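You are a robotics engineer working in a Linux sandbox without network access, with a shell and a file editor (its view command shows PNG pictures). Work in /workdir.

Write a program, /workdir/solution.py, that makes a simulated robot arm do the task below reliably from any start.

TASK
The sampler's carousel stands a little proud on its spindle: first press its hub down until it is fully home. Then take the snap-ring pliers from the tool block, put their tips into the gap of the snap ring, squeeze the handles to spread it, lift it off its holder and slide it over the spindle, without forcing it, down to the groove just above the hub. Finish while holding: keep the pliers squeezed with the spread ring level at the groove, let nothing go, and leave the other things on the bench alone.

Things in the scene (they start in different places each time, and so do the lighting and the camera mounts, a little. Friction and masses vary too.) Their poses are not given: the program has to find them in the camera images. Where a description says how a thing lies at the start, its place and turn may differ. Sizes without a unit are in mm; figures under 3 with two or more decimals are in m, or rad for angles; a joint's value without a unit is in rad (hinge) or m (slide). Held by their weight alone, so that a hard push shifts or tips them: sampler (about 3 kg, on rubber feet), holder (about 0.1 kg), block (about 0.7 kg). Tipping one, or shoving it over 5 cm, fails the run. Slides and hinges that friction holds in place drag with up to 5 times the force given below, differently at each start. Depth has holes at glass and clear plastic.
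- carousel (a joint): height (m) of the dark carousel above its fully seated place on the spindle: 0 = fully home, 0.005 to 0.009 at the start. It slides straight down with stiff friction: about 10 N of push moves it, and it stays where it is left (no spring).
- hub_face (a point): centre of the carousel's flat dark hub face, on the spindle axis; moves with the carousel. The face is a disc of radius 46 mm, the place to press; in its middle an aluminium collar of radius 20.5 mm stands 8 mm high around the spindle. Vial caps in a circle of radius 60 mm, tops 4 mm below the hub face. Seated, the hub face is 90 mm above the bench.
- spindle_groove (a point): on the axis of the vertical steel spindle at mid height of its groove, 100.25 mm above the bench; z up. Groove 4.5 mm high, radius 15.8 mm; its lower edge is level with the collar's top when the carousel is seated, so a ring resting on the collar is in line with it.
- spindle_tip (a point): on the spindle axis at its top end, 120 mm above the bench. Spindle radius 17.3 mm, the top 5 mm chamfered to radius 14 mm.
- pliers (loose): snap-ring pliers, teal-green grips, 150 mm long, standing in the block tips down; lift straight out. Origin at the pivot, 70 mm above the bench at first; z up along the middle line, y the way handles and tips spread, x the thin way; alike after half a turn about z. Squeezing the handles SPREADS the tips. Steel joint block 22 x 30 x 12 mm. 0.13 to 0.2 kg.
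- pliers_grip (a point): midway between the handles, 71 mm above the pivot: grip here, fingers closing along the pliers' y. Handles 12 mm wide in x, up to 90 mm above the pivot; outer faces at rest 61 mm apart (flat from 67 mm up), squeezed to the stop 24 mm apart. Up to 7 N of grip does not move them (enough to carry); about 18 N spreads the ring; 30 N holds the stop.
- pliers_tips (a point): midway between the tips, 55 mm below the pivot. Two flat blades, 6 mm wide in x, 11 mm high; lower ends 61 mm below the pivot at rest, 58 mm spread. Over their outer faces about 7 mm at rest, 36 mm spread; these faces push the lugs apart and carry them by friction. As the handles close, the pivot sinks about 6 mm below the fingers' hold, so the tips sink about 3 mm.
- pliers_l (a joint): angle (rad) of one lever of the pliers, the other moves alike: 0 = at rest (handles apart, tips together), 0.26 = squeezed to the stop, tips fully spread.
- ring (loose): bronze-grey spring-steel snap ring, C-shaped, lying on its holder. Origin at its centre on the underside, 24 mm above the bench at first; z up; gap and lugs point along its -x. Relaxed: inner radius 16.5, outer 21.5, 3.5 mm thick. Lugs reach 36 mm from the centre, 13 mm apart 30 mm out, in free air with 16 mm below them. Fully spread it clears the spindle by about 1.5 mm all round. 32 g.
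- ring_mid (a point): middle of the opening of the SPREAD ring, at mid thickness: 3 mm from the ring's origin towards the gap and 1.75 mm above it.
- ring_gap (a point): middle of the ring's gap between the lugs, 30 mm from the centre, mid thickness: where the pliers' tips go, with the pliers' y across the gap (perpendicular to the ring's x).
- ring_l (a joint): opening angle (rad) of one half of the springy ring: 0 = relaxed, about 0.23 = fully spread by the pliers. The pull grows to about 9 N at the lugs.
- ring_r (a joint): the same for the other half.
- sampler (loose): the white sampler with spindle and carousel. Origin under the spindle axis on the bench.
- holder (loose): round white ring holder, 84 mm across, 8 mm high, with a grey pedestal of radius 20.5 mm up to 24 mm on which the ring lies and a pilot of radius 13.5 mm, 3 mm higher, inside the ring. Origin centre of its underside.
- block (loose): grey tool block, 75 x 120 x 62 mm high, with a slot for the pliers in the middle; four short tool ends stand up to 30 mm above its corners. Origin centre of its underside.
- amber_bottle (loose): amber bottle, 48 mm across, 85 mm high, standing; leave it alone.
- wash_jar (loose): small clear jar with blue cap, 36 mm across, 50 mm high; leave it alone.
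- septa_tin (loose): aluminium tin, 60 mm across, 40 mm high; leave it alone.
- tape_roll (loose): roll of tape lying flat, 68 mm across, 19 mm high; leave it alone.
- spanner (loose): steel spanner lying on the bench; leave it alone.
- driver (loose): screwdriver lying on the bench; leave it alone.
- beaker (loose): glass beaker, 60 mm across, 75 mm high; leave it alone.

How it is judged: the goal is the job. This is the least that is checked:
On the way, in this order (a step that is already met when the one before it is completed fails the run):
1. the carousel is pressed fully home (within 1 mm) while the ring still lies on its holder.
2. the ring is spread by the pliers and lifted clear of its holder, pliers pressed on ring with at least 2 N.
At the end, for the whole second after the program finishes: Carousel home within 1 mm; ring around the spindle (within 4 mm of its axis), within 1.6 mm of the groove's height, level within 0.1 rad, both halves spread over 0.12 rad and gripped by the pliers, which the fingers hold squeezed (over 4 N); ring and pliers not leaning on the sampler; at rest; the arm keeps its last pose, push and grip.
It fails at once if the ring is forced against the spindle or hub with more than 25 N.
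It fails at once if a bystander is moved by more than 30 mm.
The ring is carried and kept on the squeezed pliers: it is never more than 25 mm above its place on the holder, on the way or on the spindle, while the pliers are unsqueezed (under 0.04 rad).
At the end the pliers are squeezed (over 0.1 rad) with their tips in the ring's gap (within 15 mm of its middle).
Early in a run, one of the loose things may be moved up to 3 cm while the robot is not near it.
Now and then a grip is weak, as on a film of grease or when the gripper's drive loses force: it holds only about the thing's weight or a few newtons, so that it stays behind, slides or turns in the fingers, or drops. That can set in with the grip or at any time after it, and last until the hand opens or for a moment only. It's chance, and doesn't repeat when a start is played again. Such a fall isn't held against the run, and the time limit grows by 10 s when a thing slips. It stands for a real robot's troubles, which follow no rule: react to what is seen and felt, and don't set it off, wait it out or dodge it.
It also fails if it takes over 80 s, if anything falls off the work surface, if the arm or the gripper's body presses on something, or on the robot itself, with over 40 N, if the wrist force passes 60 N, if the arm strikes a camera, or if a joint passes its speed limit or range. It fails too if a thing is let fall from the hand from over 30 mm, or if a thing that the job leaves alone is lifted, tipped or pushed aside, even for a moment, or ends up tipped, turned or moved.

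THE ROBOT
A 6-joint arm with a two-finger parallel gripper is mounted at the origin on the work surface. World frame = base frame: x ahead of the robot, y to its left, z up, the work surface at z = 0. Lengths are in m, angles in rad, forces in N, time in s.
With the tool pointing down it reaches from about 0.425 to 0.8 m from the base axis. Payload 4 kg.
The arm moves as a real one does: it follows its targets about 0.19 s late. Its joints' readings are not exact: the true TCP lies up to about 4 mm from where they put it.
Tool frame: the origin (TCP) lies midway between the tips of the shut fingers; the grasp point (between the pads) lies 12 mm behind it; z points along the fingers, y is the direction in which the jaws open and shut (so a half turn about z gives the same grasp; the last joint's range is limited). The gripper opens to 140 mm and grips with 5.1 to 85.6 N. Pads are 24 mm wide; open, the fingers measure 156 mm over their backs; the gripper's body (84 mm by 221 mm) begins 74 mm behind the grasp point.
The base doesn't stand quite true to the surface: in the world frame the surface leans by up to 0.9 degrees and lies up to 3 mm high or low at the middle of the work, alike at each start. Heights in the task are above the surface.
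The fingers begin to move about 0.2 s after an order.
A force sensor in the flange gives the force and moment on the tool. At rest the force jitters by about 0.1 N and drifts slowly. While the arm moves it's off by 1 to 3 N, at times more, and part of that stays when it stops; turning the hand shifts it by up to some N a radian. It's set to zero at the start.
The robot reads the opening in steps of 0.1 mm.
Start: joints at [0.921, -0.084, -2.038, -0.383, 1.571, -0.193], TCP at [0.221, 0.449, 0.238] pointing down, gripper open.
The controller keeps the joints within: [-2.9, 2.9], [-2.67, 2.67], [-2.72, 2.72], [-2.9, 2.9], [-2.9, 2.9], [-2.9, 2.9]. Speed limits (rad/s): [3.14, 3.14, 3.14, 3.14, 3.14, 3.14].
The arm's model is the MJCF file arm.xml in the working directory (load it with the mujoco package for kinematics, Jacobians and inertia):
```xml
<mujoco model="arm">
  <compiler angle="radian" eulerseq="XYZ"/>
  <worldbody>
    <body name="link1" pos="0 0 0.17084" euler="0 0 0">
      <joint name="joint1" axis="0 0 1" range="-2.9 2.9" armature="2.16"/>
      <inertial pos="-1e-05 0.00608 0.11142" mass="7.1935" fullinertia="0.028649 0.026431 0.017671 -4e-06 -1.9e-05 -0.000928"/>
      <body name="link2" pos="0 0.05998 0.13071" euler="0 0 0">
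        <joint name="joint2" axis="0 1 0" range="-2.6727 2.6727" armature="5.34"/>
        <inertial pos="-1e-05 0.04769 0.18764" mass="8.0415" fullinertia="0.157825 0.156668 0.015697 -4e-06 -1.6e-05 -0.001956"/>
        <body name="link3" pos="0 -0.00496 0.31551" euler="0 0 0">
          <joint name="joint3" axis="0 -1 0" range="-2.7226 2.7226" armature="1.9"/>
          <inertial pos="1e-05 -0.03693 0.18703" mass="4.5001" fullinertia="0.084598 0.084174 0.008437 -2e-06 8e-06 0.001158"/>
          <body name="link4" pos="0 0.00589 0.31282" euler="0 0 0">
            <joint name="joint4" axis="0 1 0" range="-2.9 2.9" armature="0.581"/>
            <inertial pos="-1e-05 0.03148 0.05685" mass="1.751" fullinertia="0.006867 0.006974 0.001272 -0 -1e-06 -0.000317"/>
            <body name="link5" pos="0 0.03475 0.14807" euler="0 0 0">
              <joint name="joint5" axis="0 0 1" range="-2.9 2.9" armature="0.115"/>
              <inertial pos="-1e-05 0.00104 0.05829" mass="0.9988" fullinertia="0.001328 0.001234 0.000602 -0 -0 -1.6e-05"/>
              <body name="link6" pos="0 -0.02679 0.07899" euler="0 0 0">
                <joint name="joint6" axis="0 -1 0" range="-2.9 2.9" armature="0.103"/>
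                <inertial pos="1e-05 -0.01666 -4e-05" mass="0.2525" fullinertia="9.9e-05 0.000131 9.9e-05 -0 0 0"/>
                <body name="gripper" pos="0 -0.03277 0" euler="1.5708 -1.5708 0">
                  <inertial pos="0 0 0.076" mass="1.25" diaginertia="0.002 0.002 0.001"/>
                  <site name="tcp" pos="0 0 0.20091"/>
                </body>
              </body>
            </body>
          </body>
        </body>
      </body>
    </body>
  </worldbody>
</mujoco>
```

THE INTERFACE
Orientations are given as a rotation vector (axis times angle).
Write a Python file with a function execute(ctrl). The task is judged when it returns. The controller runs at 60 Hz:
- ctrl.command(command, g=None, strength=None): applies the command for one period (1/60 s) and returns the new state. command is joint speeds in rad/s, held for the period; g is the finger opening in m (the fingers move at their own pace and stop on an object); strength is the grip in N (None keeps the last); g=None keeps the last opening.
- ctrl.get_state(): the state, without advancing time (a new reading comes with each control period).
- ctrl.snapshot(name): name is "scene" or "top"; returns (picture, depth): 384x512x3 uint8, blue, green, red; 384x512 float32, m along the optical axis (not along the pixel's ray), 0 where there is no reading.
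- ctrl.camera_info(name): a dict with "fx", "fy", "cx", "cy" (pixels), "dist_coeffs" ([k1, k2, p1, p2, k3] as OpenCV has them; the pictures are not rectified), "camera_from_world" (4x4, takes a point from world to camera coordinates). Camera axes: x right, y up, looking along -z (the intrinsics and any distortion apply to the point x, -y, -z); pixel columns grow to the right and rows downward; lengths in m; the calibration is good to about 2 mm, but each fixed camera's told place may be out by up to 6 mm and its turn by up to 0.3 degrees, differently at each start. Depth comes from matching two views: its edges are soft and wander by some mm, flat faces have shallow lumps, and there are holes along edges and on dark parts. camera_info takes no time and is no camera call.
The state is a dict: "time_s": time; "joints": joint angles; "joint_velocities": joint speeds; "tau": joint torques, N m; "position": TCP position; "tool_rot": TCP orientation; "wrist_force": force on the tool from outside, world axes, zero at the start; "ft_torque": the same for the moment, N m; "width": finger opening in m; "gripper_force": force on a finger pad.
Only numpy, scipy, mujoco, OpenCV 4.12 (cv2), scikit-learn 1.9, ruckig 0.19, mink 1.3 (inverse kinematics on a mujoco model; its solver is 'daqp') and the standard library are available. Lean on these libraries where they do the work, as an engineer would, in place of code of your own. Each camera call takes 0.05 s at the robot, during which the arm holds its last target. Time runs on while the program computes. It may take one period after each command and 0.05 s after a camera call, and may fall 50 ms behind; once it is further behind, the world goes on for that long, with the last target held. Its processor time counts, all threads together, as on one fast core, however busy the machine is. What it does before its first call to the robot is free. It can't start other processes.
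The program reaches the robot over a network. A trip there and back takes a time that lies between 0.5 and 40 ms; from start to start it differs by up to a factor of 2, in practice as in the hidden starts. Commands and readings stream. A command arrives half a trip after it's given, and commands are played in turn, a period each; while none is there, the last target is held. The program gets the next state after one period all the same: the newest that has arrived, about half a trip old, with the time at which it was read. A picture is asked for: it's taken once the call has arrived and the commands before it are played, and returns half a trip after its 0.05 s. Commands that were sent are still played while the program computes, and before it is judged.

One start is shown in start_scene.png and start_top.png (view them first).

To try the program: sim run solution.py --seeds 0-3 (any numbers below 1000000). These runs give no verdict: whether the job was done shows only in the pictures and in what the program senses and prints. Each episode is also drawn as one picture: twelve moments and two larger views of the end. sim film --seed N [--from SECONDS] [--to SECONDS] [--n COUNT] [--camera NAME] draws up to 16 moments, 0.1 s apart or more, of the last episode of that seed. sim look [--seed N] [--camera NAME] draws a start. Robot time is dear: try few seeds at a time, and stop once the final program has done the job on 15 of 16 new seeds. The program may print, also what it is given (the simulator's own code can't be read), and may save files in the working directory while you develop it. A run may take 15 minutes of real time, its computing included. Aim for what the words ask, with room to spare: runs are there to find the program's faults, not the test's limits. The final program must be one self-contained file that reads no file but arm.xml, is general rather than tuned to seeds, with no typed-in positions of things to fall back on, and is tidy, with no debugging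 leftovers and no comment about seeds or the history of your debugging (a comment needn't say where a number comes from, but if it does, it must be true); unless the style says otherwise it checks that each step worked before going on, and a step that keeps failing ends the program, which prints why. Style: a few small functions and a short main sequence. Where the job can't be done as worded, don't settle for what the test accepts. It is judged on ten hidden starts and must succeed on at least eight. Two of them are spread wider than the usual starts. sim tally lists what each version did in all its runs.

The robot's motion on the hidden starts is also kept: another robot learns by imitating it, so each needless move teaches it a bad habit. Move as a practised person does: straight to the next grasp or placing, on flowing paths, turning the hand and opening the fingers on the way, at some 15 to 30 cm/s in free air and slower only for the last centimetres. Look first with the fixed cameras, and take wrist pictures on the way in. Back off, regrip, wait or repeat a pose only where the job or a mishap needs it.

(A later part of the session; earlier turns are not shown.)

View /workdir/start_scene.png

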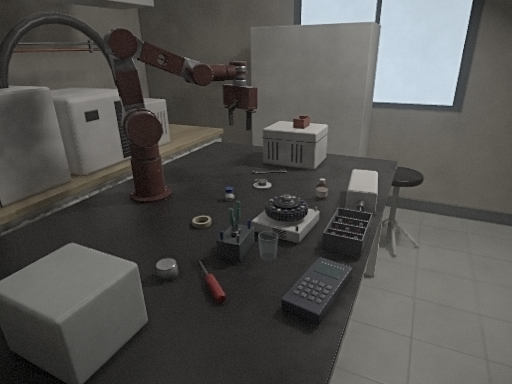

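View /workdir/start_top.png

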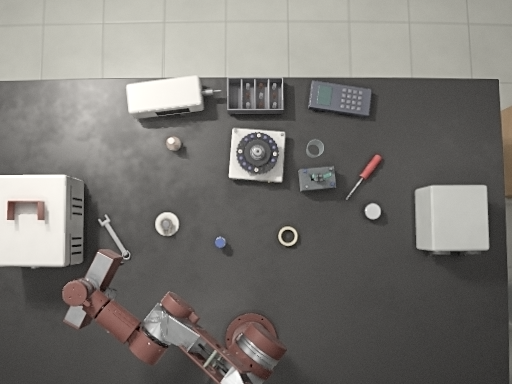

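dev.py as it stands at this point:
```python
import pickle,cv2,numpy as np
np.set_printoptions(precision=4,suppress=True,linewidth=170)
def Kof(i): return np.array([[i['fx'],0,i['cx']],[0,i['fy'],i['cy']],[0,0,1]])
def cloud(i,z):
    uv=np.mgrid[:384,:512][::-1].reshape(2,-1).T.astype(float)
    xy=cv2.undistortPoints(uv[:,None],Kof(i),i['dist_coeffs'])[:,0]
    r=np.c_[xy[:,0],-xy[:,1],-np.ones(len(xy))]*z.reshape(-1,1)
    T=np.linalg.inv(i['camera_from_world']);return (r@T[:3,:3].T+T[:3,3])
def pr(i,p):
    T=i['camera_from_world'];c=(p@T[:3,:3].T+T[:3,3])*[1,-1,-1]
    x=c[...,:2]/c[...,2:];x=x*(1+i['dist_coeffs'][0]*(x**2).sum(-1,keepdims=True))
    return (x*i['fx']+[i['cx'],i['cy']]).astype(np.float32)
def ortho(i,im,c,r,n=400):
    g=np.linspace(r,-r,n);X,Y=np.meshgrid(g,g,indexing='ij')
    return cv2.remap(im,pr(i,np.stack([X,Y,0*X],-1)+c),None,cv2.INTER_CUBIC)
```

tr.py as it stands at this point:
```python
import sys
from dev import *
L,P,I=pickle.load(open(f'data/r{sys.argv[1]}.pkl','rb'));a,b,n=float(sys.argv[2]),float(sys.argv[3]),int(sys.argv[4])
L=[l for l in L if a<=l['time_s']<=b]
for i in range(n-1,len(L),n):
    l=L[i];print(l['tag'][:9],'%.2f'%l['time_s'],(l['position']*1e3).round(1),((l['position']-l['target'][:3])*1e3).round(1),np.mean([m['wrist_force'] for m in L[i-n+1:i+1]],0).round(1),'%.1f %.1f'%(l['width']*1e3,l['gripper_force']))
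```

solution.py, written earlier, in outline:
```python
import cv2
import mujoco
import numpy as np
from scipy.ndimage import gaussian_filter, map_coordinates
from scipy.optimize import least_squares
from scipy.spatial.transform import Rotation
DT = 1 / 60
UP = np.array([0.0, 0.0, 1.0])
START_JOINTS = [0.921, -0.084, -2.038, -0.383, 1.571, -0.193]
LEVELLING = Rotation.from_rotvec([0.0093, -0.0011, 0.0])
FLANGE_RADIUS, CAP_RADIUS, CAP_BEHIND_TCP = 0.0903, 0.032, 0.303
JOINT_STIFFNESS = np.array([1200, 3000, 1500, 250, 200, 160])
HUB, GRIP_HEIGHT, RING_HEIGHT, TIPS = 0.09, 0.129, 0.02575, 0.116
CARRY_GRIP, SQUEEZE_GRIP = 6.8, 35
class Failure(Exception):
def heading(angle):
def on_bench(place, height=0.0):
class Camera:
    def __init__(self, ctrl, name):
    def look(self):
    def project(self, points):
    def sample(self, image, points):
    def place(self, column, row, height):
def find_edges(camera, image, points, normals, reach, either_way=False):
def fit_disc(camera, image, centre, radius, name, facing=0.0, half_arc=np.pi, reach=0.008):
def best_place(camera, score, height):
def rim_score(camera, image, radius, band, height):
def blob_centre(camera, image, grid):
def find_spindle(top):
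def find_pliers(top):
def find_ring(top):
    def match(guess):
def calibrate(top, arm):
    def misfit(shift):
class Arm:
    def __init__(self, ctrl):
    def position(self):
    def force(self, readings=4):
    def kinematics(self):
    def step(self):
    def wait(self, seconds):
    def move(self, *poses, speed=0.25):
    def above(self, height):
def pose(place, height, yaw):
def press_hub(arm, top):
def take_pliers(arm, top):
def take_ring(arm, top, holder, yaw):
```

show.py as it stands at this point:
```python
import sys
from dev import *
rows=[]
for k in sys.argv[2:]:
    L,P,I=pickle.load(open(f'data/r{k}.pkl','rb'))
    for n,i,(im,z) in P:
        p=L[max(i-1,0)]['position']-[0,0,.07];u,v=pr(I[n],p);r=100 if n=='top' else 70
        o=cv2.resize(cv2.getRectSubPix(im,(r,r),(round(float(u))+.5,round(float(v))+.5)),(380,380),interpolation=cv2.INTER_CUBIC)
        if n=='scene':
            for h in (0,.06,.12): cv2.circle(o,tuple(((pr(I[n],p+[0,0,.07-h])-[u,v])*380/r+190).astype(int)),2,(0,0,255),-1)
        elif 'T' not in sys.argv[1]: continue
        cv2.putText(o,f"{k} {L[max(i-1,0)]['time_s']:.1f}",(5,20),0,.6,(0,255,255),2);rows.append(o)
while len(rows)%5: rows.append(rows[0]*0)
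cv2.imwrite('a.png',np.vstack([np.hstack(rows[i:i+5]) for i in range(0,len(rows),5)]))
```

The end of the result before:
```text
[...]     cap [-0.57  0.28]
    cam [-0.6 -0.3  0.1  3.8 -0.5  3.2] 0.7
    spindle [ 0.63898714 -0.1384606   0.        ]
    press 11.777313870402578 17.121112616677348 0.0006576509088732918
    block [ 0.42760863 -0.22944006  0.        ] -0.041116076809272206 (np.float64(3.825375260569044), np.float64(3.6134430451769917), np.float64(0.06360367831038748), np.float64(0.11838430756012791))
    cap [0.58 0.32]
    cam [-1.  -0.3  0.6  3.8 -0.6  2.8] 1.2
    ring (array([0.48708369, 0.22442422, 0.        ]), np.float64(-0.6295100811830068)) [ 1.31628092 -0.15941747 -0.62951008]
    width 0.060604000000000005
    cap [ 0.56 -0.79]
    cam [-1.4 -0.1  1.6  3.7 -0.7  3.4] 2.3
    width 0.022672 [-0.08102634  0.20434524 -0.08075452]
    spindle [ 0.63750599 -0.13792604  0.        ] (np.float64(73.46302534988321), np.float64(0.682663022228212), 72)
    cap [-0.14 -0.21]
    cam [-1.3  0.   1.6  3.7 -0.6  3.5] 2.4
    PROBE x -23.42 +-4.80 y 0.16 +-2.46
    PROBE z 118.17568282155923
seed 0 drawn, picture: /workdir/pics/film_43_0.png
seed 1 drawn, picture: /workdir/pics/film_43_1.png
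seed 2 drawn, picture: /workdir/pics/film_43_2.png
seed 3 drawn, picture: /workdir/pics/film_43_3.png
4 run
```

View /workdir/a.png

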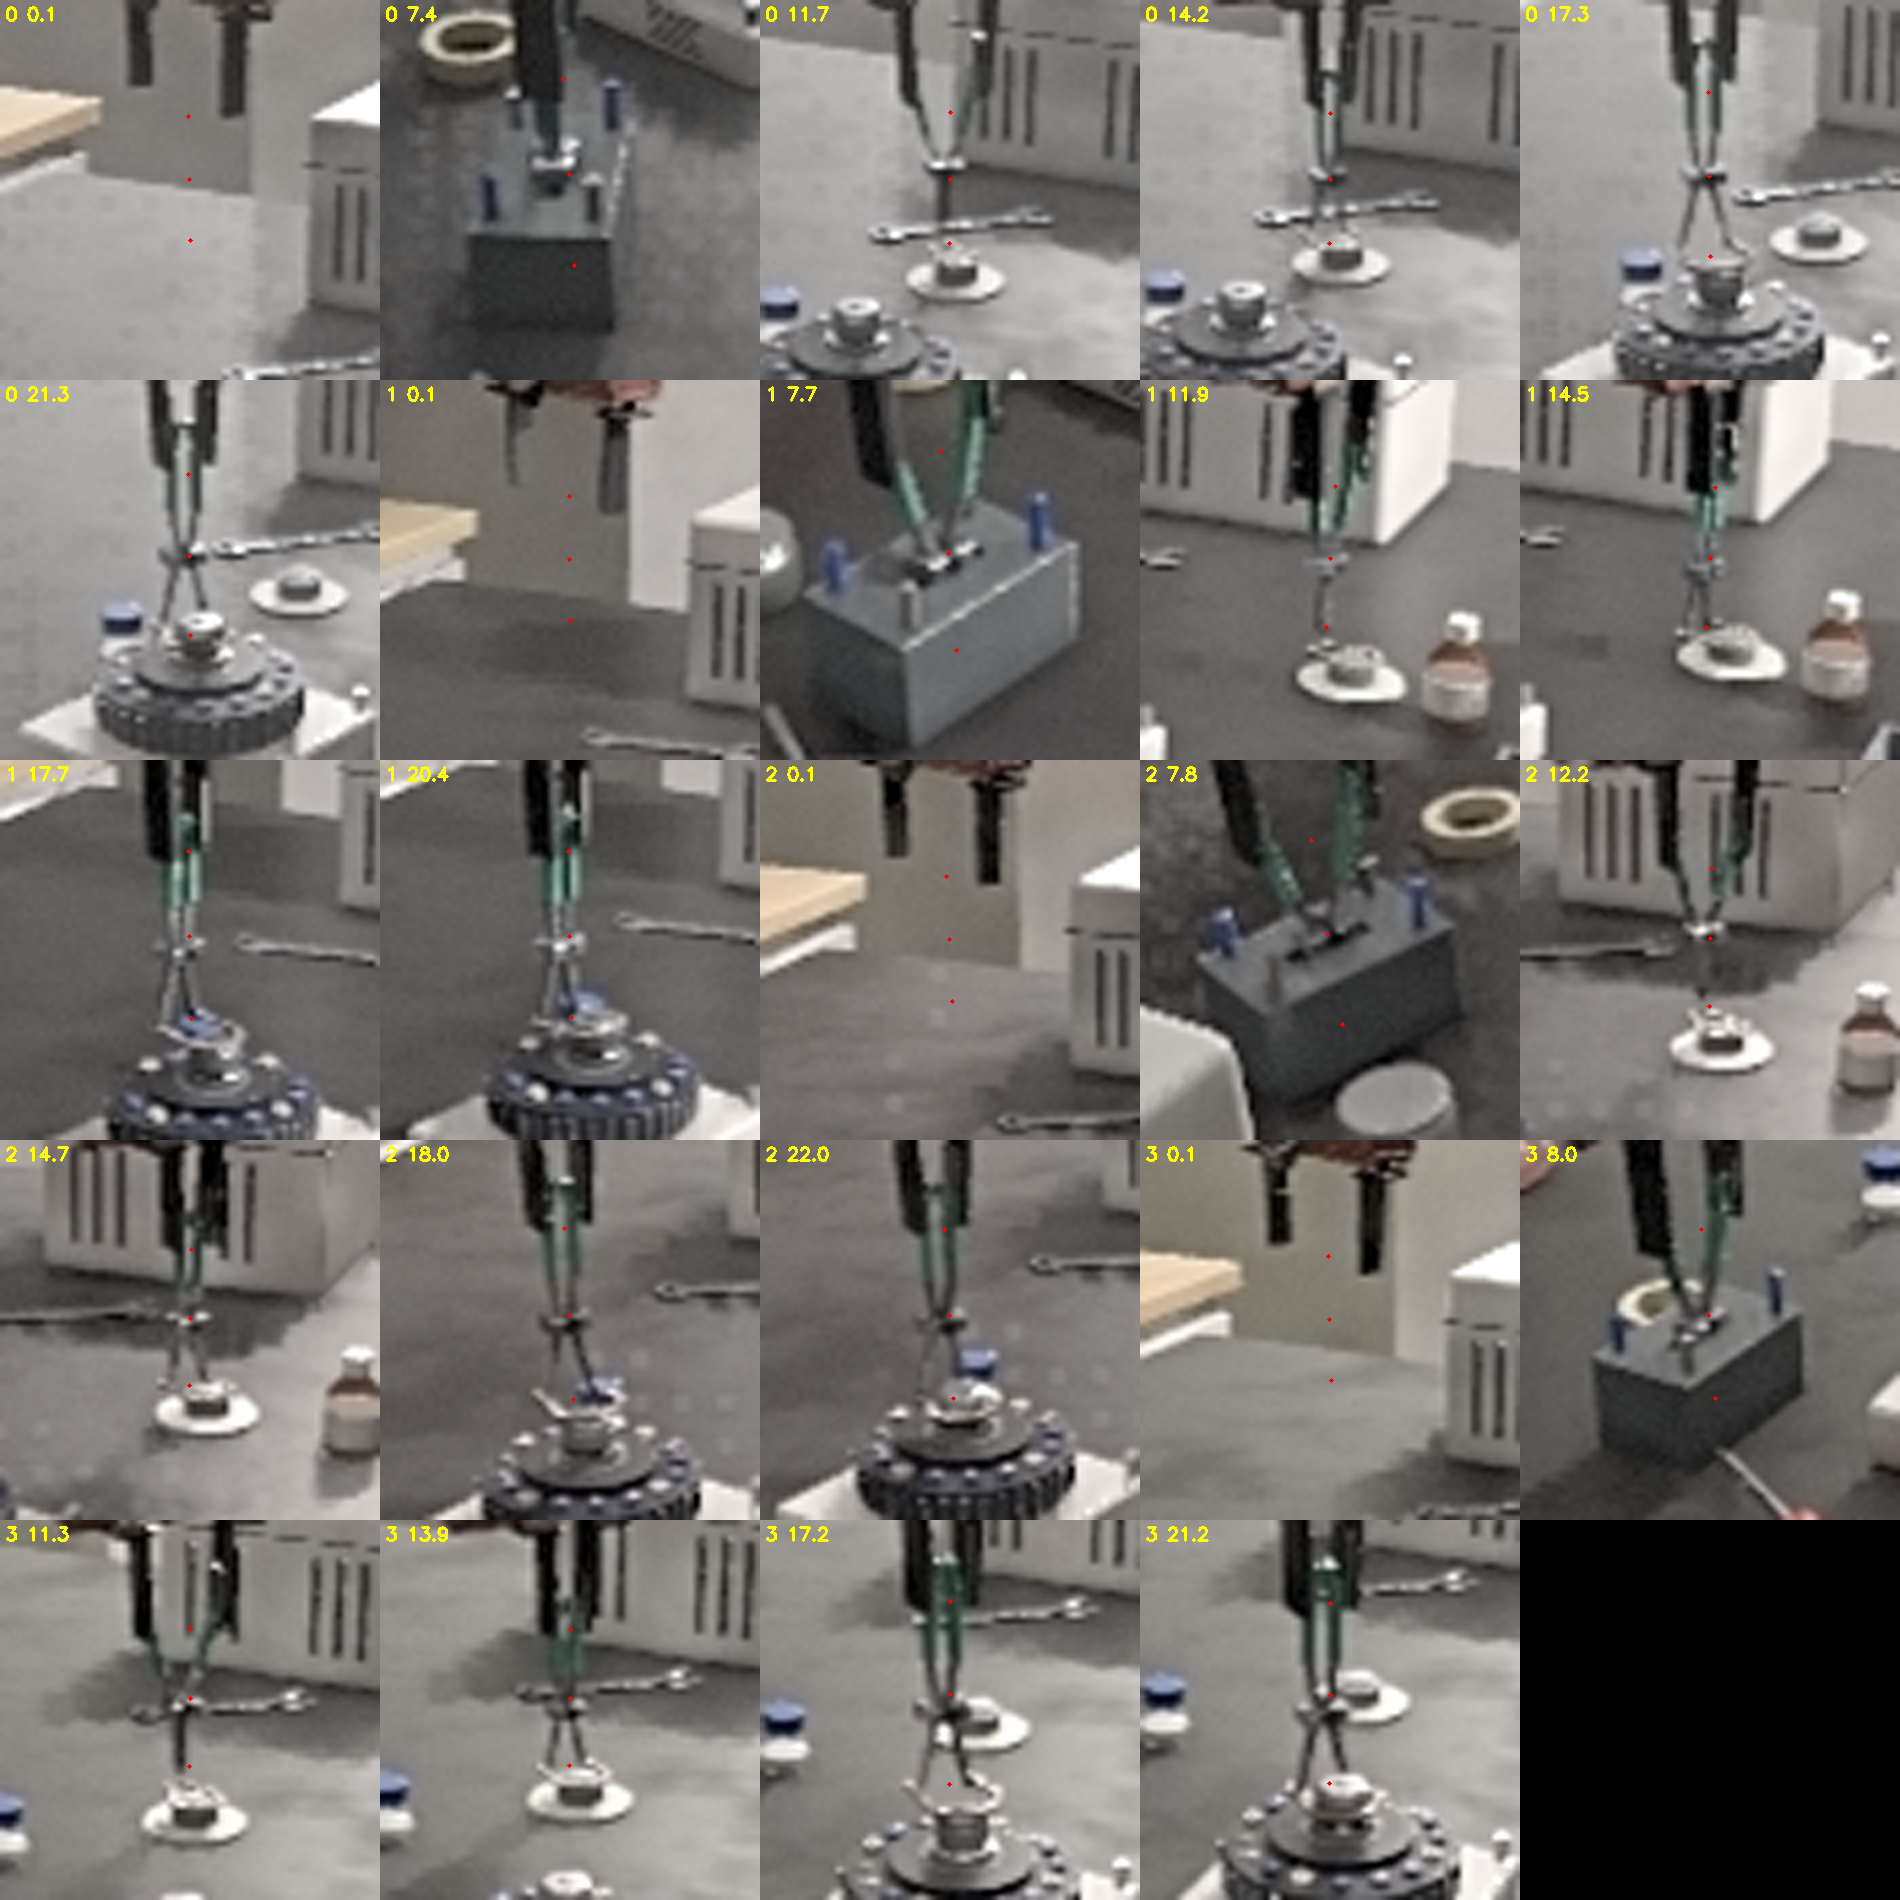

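```bash
cd /workdir; cat > zoom.py <<'E'
import sys
from dev import *
from solution import heading
o=[];n0=int(sys.argv[1])
for k in sys.argv[2:]:
  L,P,I=pickle.load(open(f'data/r{k}.pkl','rb'));row=[]
  for s,(im,z) in [(L[i-1],im) for n,i,im in P if n=='scene'][-n0:]:
    y=s['target'][3];p=s['position']+.024*heading(y)-[0,0,.118]
    cam=np.linalg.inv(I['scene']['camera_from_world'])[:3,3];v=p-cam;r=np.cross(v,[0,0,1]);r/=np.linalg.norm(r);u=np.cross(r,v);u/=np.linalg.norm(u)
    Z,U=np.mgrid[.075:-.045:440j,-.06:.06:440j]
    a=cv2.remap(im,pr(I['scene'],p+U[...,None]*r+Z[...,None]*u),None,cv2.INTER_LANCZOS4);a=np.uint8(255*(a/255)**.8)
    pts=[.022*heading(y+t) for t in np.linspace(-2.1,2.1,12)]+[-.024*heading(y)+q*heading(y+np.pi/2) for q in(-.02,.02)]+[-.024*heading(y)+[0,0,.053]]
    for q in pts: cv2.circle(a,(int(220+q@r/.12*440),int(275-q@u/.12*440)),2,(0,0,255),-1)
    cv2.putText(a,f"{k} {s['time_s']:.1f}",(5,20),0,.6,(0,255,255),2);row.append(a)
  o.append(np.vstack(row))
while len(o)>4 and len(o)%4:o.append(o[0]*0)
cv2.imwrite('a.png',np.vstack([np.hstack(o[i:i+4]) for i in range(0,len(o),4)]))
E
python zoom.py 3 0 1 2 3; python tr.py 1 3.7 4.9 4; python tr.py 1 13.3 15.3 5;python tr.py 1 17.8 21 12; python tr.py 3 17.3 36 20
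```

View /workdir/a.png

```text
press_hub 3.76 [470.6 -36.6 100.1] [-0.3  1.3  4.4] [ 0.8  1.  -0.7] 62.0 0.0
press_hub 3.83 [471.2 -36.6  99. ] [0.4 1.2 4.5] [-0.8  1.9  2. ] 62.0 4.8
press_hub 3.89 [472.1 -36.8  98.5] [1.8 0.9 5. ] [-6.8  3.2  9.7] 61.9 5.0
press_hub 3.96 [472.1 -36.8  97.2] [1.7 0.9 4.7] [-6.3  2.9  9.9] 62.0 4.9
press_hub 4.03 [472.1 -36.8  96.2] [1.6 0.9 4.7] [-6.1  2.8  9.8] 62.0 4.9
press_hub 4.09 [472.1 -36.9  95.2] [1.6 0.9 4.7] [-5.3  3.   9.8] 62.0 5.0
press_hub 4.16 [472.1 -36.9  94.2] [1.5 0.9 4.6] [-5.1  2.7  9.8] 62.0 4.9
press_hub 4.22 [472.1 -36.9  93.1] [1.5 0.9 4.6] [-5.3  2.3  9.8] 62.0 4.9
press_hub 4.29 [472.1 -36.9  92.1] [1.4 1.  4.5] [-5.5  2.4  9.9] 62.0 4.9
press_hub 4.36 [472.1 -36.9  91.1] [1.4 0.9 4.5] [-5.8  2.5 10. ] 62.0 4.9
press_hub 4.42 [472.2 -36.9  90.3] [1.4 0.9 4.7] [-8.8  3.1 14. ] 62.0 11.9
press_hub 4.49 [472.4 -37.   90.1] [ 0.3  0.8 -0.3] [-24.1   6.7  34.3] 62.1 21.2
take_plie 4.62 [472.5 -37.   90.2] [ 0.4  0.8 -0.4] [-22.5   6.6  32.6] 62.1 9.6
take_plie 4.68 [472.5 -37.   90.3] [ 0.4  0.8 -2.6] [-8.5  3.1 12.2] 62.0 4.6
take_plie 4.75 [472.5 -37.   90.4] [ 0.3  0.8 -9.6] [-3.7  2.   5.9] 61.9 1.4
take_plie 4.82 [471.5 -37.   90.9] [ -0.6   0.8 -21.2] [ 1.1  0.8 -0.4] 62.9 0.0
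take_plie 4.88 [470.5 -36.5  94.3] [ -1.6   1.3 -33.5] [ 1.   0.8 -1.4] 72.6 0.0
take_ring 13.37 [618.  275.1 138.6] [ 0.1  1.7 -3.6] [-3.7  0.6 -1. ] 56.4 9.4
take_ring 13.45 [618.  275.1 138.7] [ 0.1  1.8 -3.9] [-3.8  0.4 -1.1] 56.0 9.4
take_ring 13.53 [618.  275.1 138.7] [ 0.1  1.8 -4.3] [-3.7  0.5 -0.8] 53.5 10.4
take_ring 13.62 [617.9 275.1 138.6] [-0.   1.7 -4.8] [-3.8  0.3 -0.9] 50.2 11.9
take_ring 13.70 [617.5 274.9 138.4] [-0.4  1.6 -5.4] [-3.6  0.3 -1.3] 46.8 12.5
take_ring 13.78 [617.5 274.8 138.9] [-0.4  1.5 -4.8] [-3.9  0.2 -1.4] 43.4 13.2
take_ring 13.87 [617.8 274.9 139.7] [-0.1  1.6 -4. ] [-3.5  0.2 -1.8] 39.9 13.9
take_ring 13.95 [617.9 275.  140.1] [-0.   1.7 -3.6] [-4.1  0.5 -1.7] 36.4 14.6
take_ring 14.03 [617.8 274.9 140.1] [-0.1  1.6 -3.6] [-4.1  0.5 -2. ] 33.0 15.3
take_ring 14.12 [617.9 275.  140.3] [-0.   1.7 -3.5] [-4.1  0.5 -1.8] 29.5 16.2
take_ring 14.20 [617.9 275.  140.3] [ 0.   1.7 -3.4] [-3.9  0.5 -1.9] 26.1 17.1
take_ring 14.28 [617.9 275.  140.3] [ 0.   1.7 -3.4] [-3.9  0.6 -2.1] 22.8 35.4
take_ring 14.37 [617.9 275.  140.4] [-0.   1.7 -3.4] [-4.1  0.5 -2.2] 22.8 35.0
take_ring 14.45 [618.  275.  140.4] [ 0.   1.7 -3.3] [-4.3  0.6 -2.3] 22.8 34.9
execute 14.60 [618.  275.  140.5] [ 0.1  1.6 -3.3] [-4.3  0.8 -2.4] 22.8 34.9
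execute 14.68 [618.  274.9 140.5] [ 0.1  1.6 -6.3] [-4.1  0.6 -2.3] 22.8 34.9
execute 14.77 [617.8 274.9 140.7] [ -0.1   1.5 -15.9] [-3.9  0.7 -2.5] 22.8 34.9
execute 14.85 [617.1 274.7 143. ] [ -0.8   1.4 -30.9] [-3.7  0.6 -3.3] 22.8 34.9
execute 14.93 [616.8 274.5 151.1] [ -1.1   1.2 -45.3] [-3.9  0.3 -3.8] 22.8 35.0
execute 15.02 [617.3 274.8 166.1] [ -0.6   1.5 -54.6] [-4.1 -0.7 -3.2] 22.8 34.9
execute 15.10 [618.1 274.9 186.4] [  0.9   2.8 -56.4] [-4.  -0.4 -2.5] 22.8 34.9
execute 15.18 [618.8 275.2 209.4] [  3.7   6.9 -49.6] [-4.2 -0.2 -3. ] 22.8 34.9
execute 15.27 [618.6 274.8 231.7] [  7.5  13.9 -36.1] [-4.4  0.9 -2.5] 22.8 34.9
down 18.02 [449.5 -31.4 245.8] [0.4 2.4 0.9] [-3.9  0.8 -1.6] 22.8 34.9
down 18.22 [449.4 -31.4 244.6] [0.4 2.4 0.9] [-3.8  0.5 -1.5] 22.8 34.9
down 18.42 [449.4 -31.4 243.5] [0.4 2.4 1. ] [-3.8  0.2 -1.4] 22.8 34.9
down 18.62 [449.4 -31.4 242.4] [0.4 2.4 1.1] [-4.3  0.3 -1.4] 22.8 34.9
down 18.82 [449.4 -31.4 241.2] [0.4 2.4 1.1] [-3.8  0.2 -1.6] 22.8 34.9
down 19.02 [449.5 -31.4 240. ] [0.4 2.4 1.1] [-3.7 -0.  -1.5] 22.8 34.9
down 19.22 [449.5 -31.5 238.8] [0.4 2.4 1.1] [-3.8 -0.2 -1.5] 22.8 34.9
down 19.42 [449.5 -31.5 237.6] [0.4 2.4 1.1] [-3.5 -0.1 -1.4] 22.8 34.9
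down 19.62 [449.5 -31.4 236.4] [0.4 2.4 1.1] [-3.6 -0.1 -1.3] 22.8 34.9
down 19.82 [449.6 -31.5 235.4] [0.5 2.3 1.3] [-4.   0.1 -0.9] 22.8 34.9
execute 20.02 [449.3 -31.4 233.8] [0.3 2.4 0. ] [-3.9  0.4 -1. ] 22.8 34.9
execute 20.22 [449.4 -31.4 233.7] [ 0.4  2.4 -0.1] [-4.   0.5 -1.2] 22.8 34.9
down 17.69 [ 617.7 -120.7  245.7] [0.4 2.5 1.6] [-0.3 -1.5 -2.1] 22.7 35.0
down 18.02 [ 617.7 -120.7  243.7] [0.4 2.5 1.6] [ 0.  -1.3 -2. ] 22.7 35.0
down 18.36 [ 617.7 -120.7  241.7] [0.4 2.5 1.6] [ 0.3 -1.9 -1.8] 22.7 35.0
down 18.69 [ 617.7 -120.7  239.7] [0.4 2.5 1.6] [ 0.4 -2.  -2. ] 22.7 35.0
down 19.02 [ 617.7 -120.8  237.7] [0.4 2.4 1.6] [ 0.3 -1.6 -2.2] 22.7 35.0
down 19.36 [ 617.7 -120.8  235.7] [0.4 2.4 1.6] [-0.1 -1.9 -2.1] 22.7 35.0
down 19.69 [ 617.7 -120.8  233.7] [0.4 2.4 1.6] [-0.  -2.  -1.9] 22.7 35.0
down 20.02 [ 617.7 -120.8  231.8] [0.4 2.4 1.7] [ 0.2 -1.7 -1.7] 22.7 35.0
down 20.36 [ 617.7 -120.9  229.8] [0.4 2.4 1.7] [-0.4 -1.6 -2. ] 22.7 35.0
down 20.69 [ 617.7 -120.9  227.7] [0.4 2.3 1.6] [-0.3 -1.7 -2.2] 22.7 35.0
execute 21.02 [ 617.7 -120.9  226.4] [0.4 2.3 0.5] [-0.2 -1.8 -2.2] 22.7 35.0
probe 21.43 [ 617.7 -120.9  226.4] [0.1 2.5 0.5] [ 0.  -1.8 -2.1] 22.7 35.0
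probe 21.76 [ 618.3 -121.4  226.2] [-0.1  2.7  0.3] [-0.1 -1.7 -1.9] 22.7 35.0
probe 22.09 [ 619.2 -121.9  226.4] [-0.1  2.7  0.5] [ 0.  -1.5 -1.9] 22.7 35.0
probe 22.43 [ 619.9 -122.5  226.3] [-0.1  2.7  0.4] [-0.1 -1.5 -2. ] 22.7 35.0
probe 22.76 [ 620.8 -123.1  226.4] [-0.1  2.7  0.5] [-0.2 -1.6 -1.9] 22.7 35.0
probe 23.09 [ 621.6 -123.7  226.4] [-0.1  2.7  0.5] [ 0.1 -1.4 -2. ] 22.7 35.0
probe 23.43 [ 622.4 -124.2  226.4] [-0.1  2.7  0.5] [ 0.2 -1.4 -2.1] 22.7 35.0
probe 23.76 [ 623.2 -124.8  226.3] [1.6 1.6 0.4] [ 0.2 -1.2 -2.4] 22.7 35.0
probe 24.09 [ 618.6 -122.1  226.1] [1.3 1.1 0.2] [ 0.3 -1.1 -2.1] 22.7 35.0
probe 24.43 [ 617.7 -121.   226.2] [0.4 2.2 0.3] [-0.1 -1.5 -2.4] 22.7 35.0
probe 24.76 [ 617.6 -120.8  226.3] [0.7 2.  0.4] [-0.2 -1.6 -2.3] 22.7 35.0
probe 25.09 [ 616.9 -120.3  226.4] [0.9 2.  0.5] [-0.1 -1.5 -2.4] 22.7 35.0
probe 25.43 [ 616.1 -119.8  226.4] [0.9 1.9 0.5] [ 0.  -1.4 -2.4] 22.7 35.0
probe 25.76 [ 615.3 -119.2  226.4] [0.9 1.9 0.5] [ 0.2 -1.8 -2.3] 22.7 35.0
probe 26.09 [ 614.8 -118.8  226.4] [-2.1  4.1  0.5] [ 0.5 -2.  -2.5] 22.7 35.0
probe 26.43 [ 617.5 -120.3  226.3] [0.2 2.9 0.4] [ 0.1 -1.6 -2.4] 22.7 35.0
probe 26.76 [ 617.7 -120.8  226.3] [0.4 2.4 0.4] [-0.1 -1.5 -2.4] 22.7 35.0
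probe 27.09 [ 617.8 -120.9  226.4] [-0.   1.5  0.5] [-0.  -1.6 -2.4] 22.7 35.0
probe 27.43 [ 618.4 -120.   226.3] [-0.   1.6  0.4] [-0.2 -1.8 -2.6] 22.7 35.0
probe 27.76 [ 619.1 -119.   226.3] [0.  1.8 0.4] [-0.3 -2.  -2.9] 22.7 35.0
probe 28.09 [ 619.  -119.   226.1] [1.7 4.2 0.2] [-0.3 -2.4 -2.6] 22.7 35.0
probe 28.43 [ 617.7 -120.7  226.2] [0.4 2.5 0.3] [ 0.  -2.1 -2.5] 22.7 35.0
probe 28.76 [ 617.7 -120.9  226.3] [0.5 2.5 0.4] [ 0.3 -1.8 -2.4] 22.7 35.0
probe 29.09 [ 617.3 -121.5  226.3] [0.7 2.8 0.4] [ 0.3 -1.8 -2.5] 22.7 35.0
probe 29.43 [ 616.7 -122.2  226.3] [0.7 2.8 0.4] [ 0.1 -1.6 -2.3] 22.7 35.0
probe 29.76 [ 616.2 -122.9  226.4] [0.8 2.9 0.5] [ 0.4 -1.4 -2.2] 22.7 35.0
probe 30.09 [ 616.2 -122.9  226.5] [-1.1  0.3  0.6] [ 0.6 -1.2 -2. ] 22.7 35.0
probe 30.43 [ 617.6 -121.2  226.4] [0.3 2.  0.5] [ 0.1 -2.  -2.2] 22.7 35.0
execute 30.76 [ 617.7 -121.   226.4] [0.3 2.3 0.7] [ 0.1 -2.1 -2.5] 22.7 35.0
execute 31.09 [ 618.7 -121.4  223.7] [0.  2.6 1.7] [ 0.1 -1.8 -2.1] 22.7 35.0
execute 31.43 [ 619.2 -121.5  222.7] [0.5 2.5 0.7] [ 0.1 -1.8 -2.3] 22.7 35.0
probe 31.76 [ 619.1 -121.6  222.4] [0.4 2.4 1.1] [ 0.1 -1.7 -2.2] 22.7 35.0
probe 32.09 [ 619.  -121.7  221.3] [0.4 2.3 1. ] [ 0.1 -1.8 -2.3] 22.7 35.0
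probe 32.42 [ 619.1 -121.7  220.3] [0.4 2.3 1. ] [-0.1 -1.8 -2.3] 22.7 35.0
probe 32.76 [ 619.  -121.7  219.4] [0.4 2.3 1.1] [-0.3 -2.  -2.2] 22.7 35.0
probe 33.09 [ 619.1 -121.7  218.5] [0.4 2.3 1.2] [-0.2 -1.8 -1.8] 22.7 35.0
probe 33.42 [ 618.8 -121.6  218. ] [ 0.1  2.4 -4. ] [-0.1 -1.6 -1.4] 22.7 35.0
probe 33.76 [ 618.9 -121.7  222. ] [ 0.3  2.3 -0. ] [-0.  -1.7 -2.3] 22.7 35.0
```

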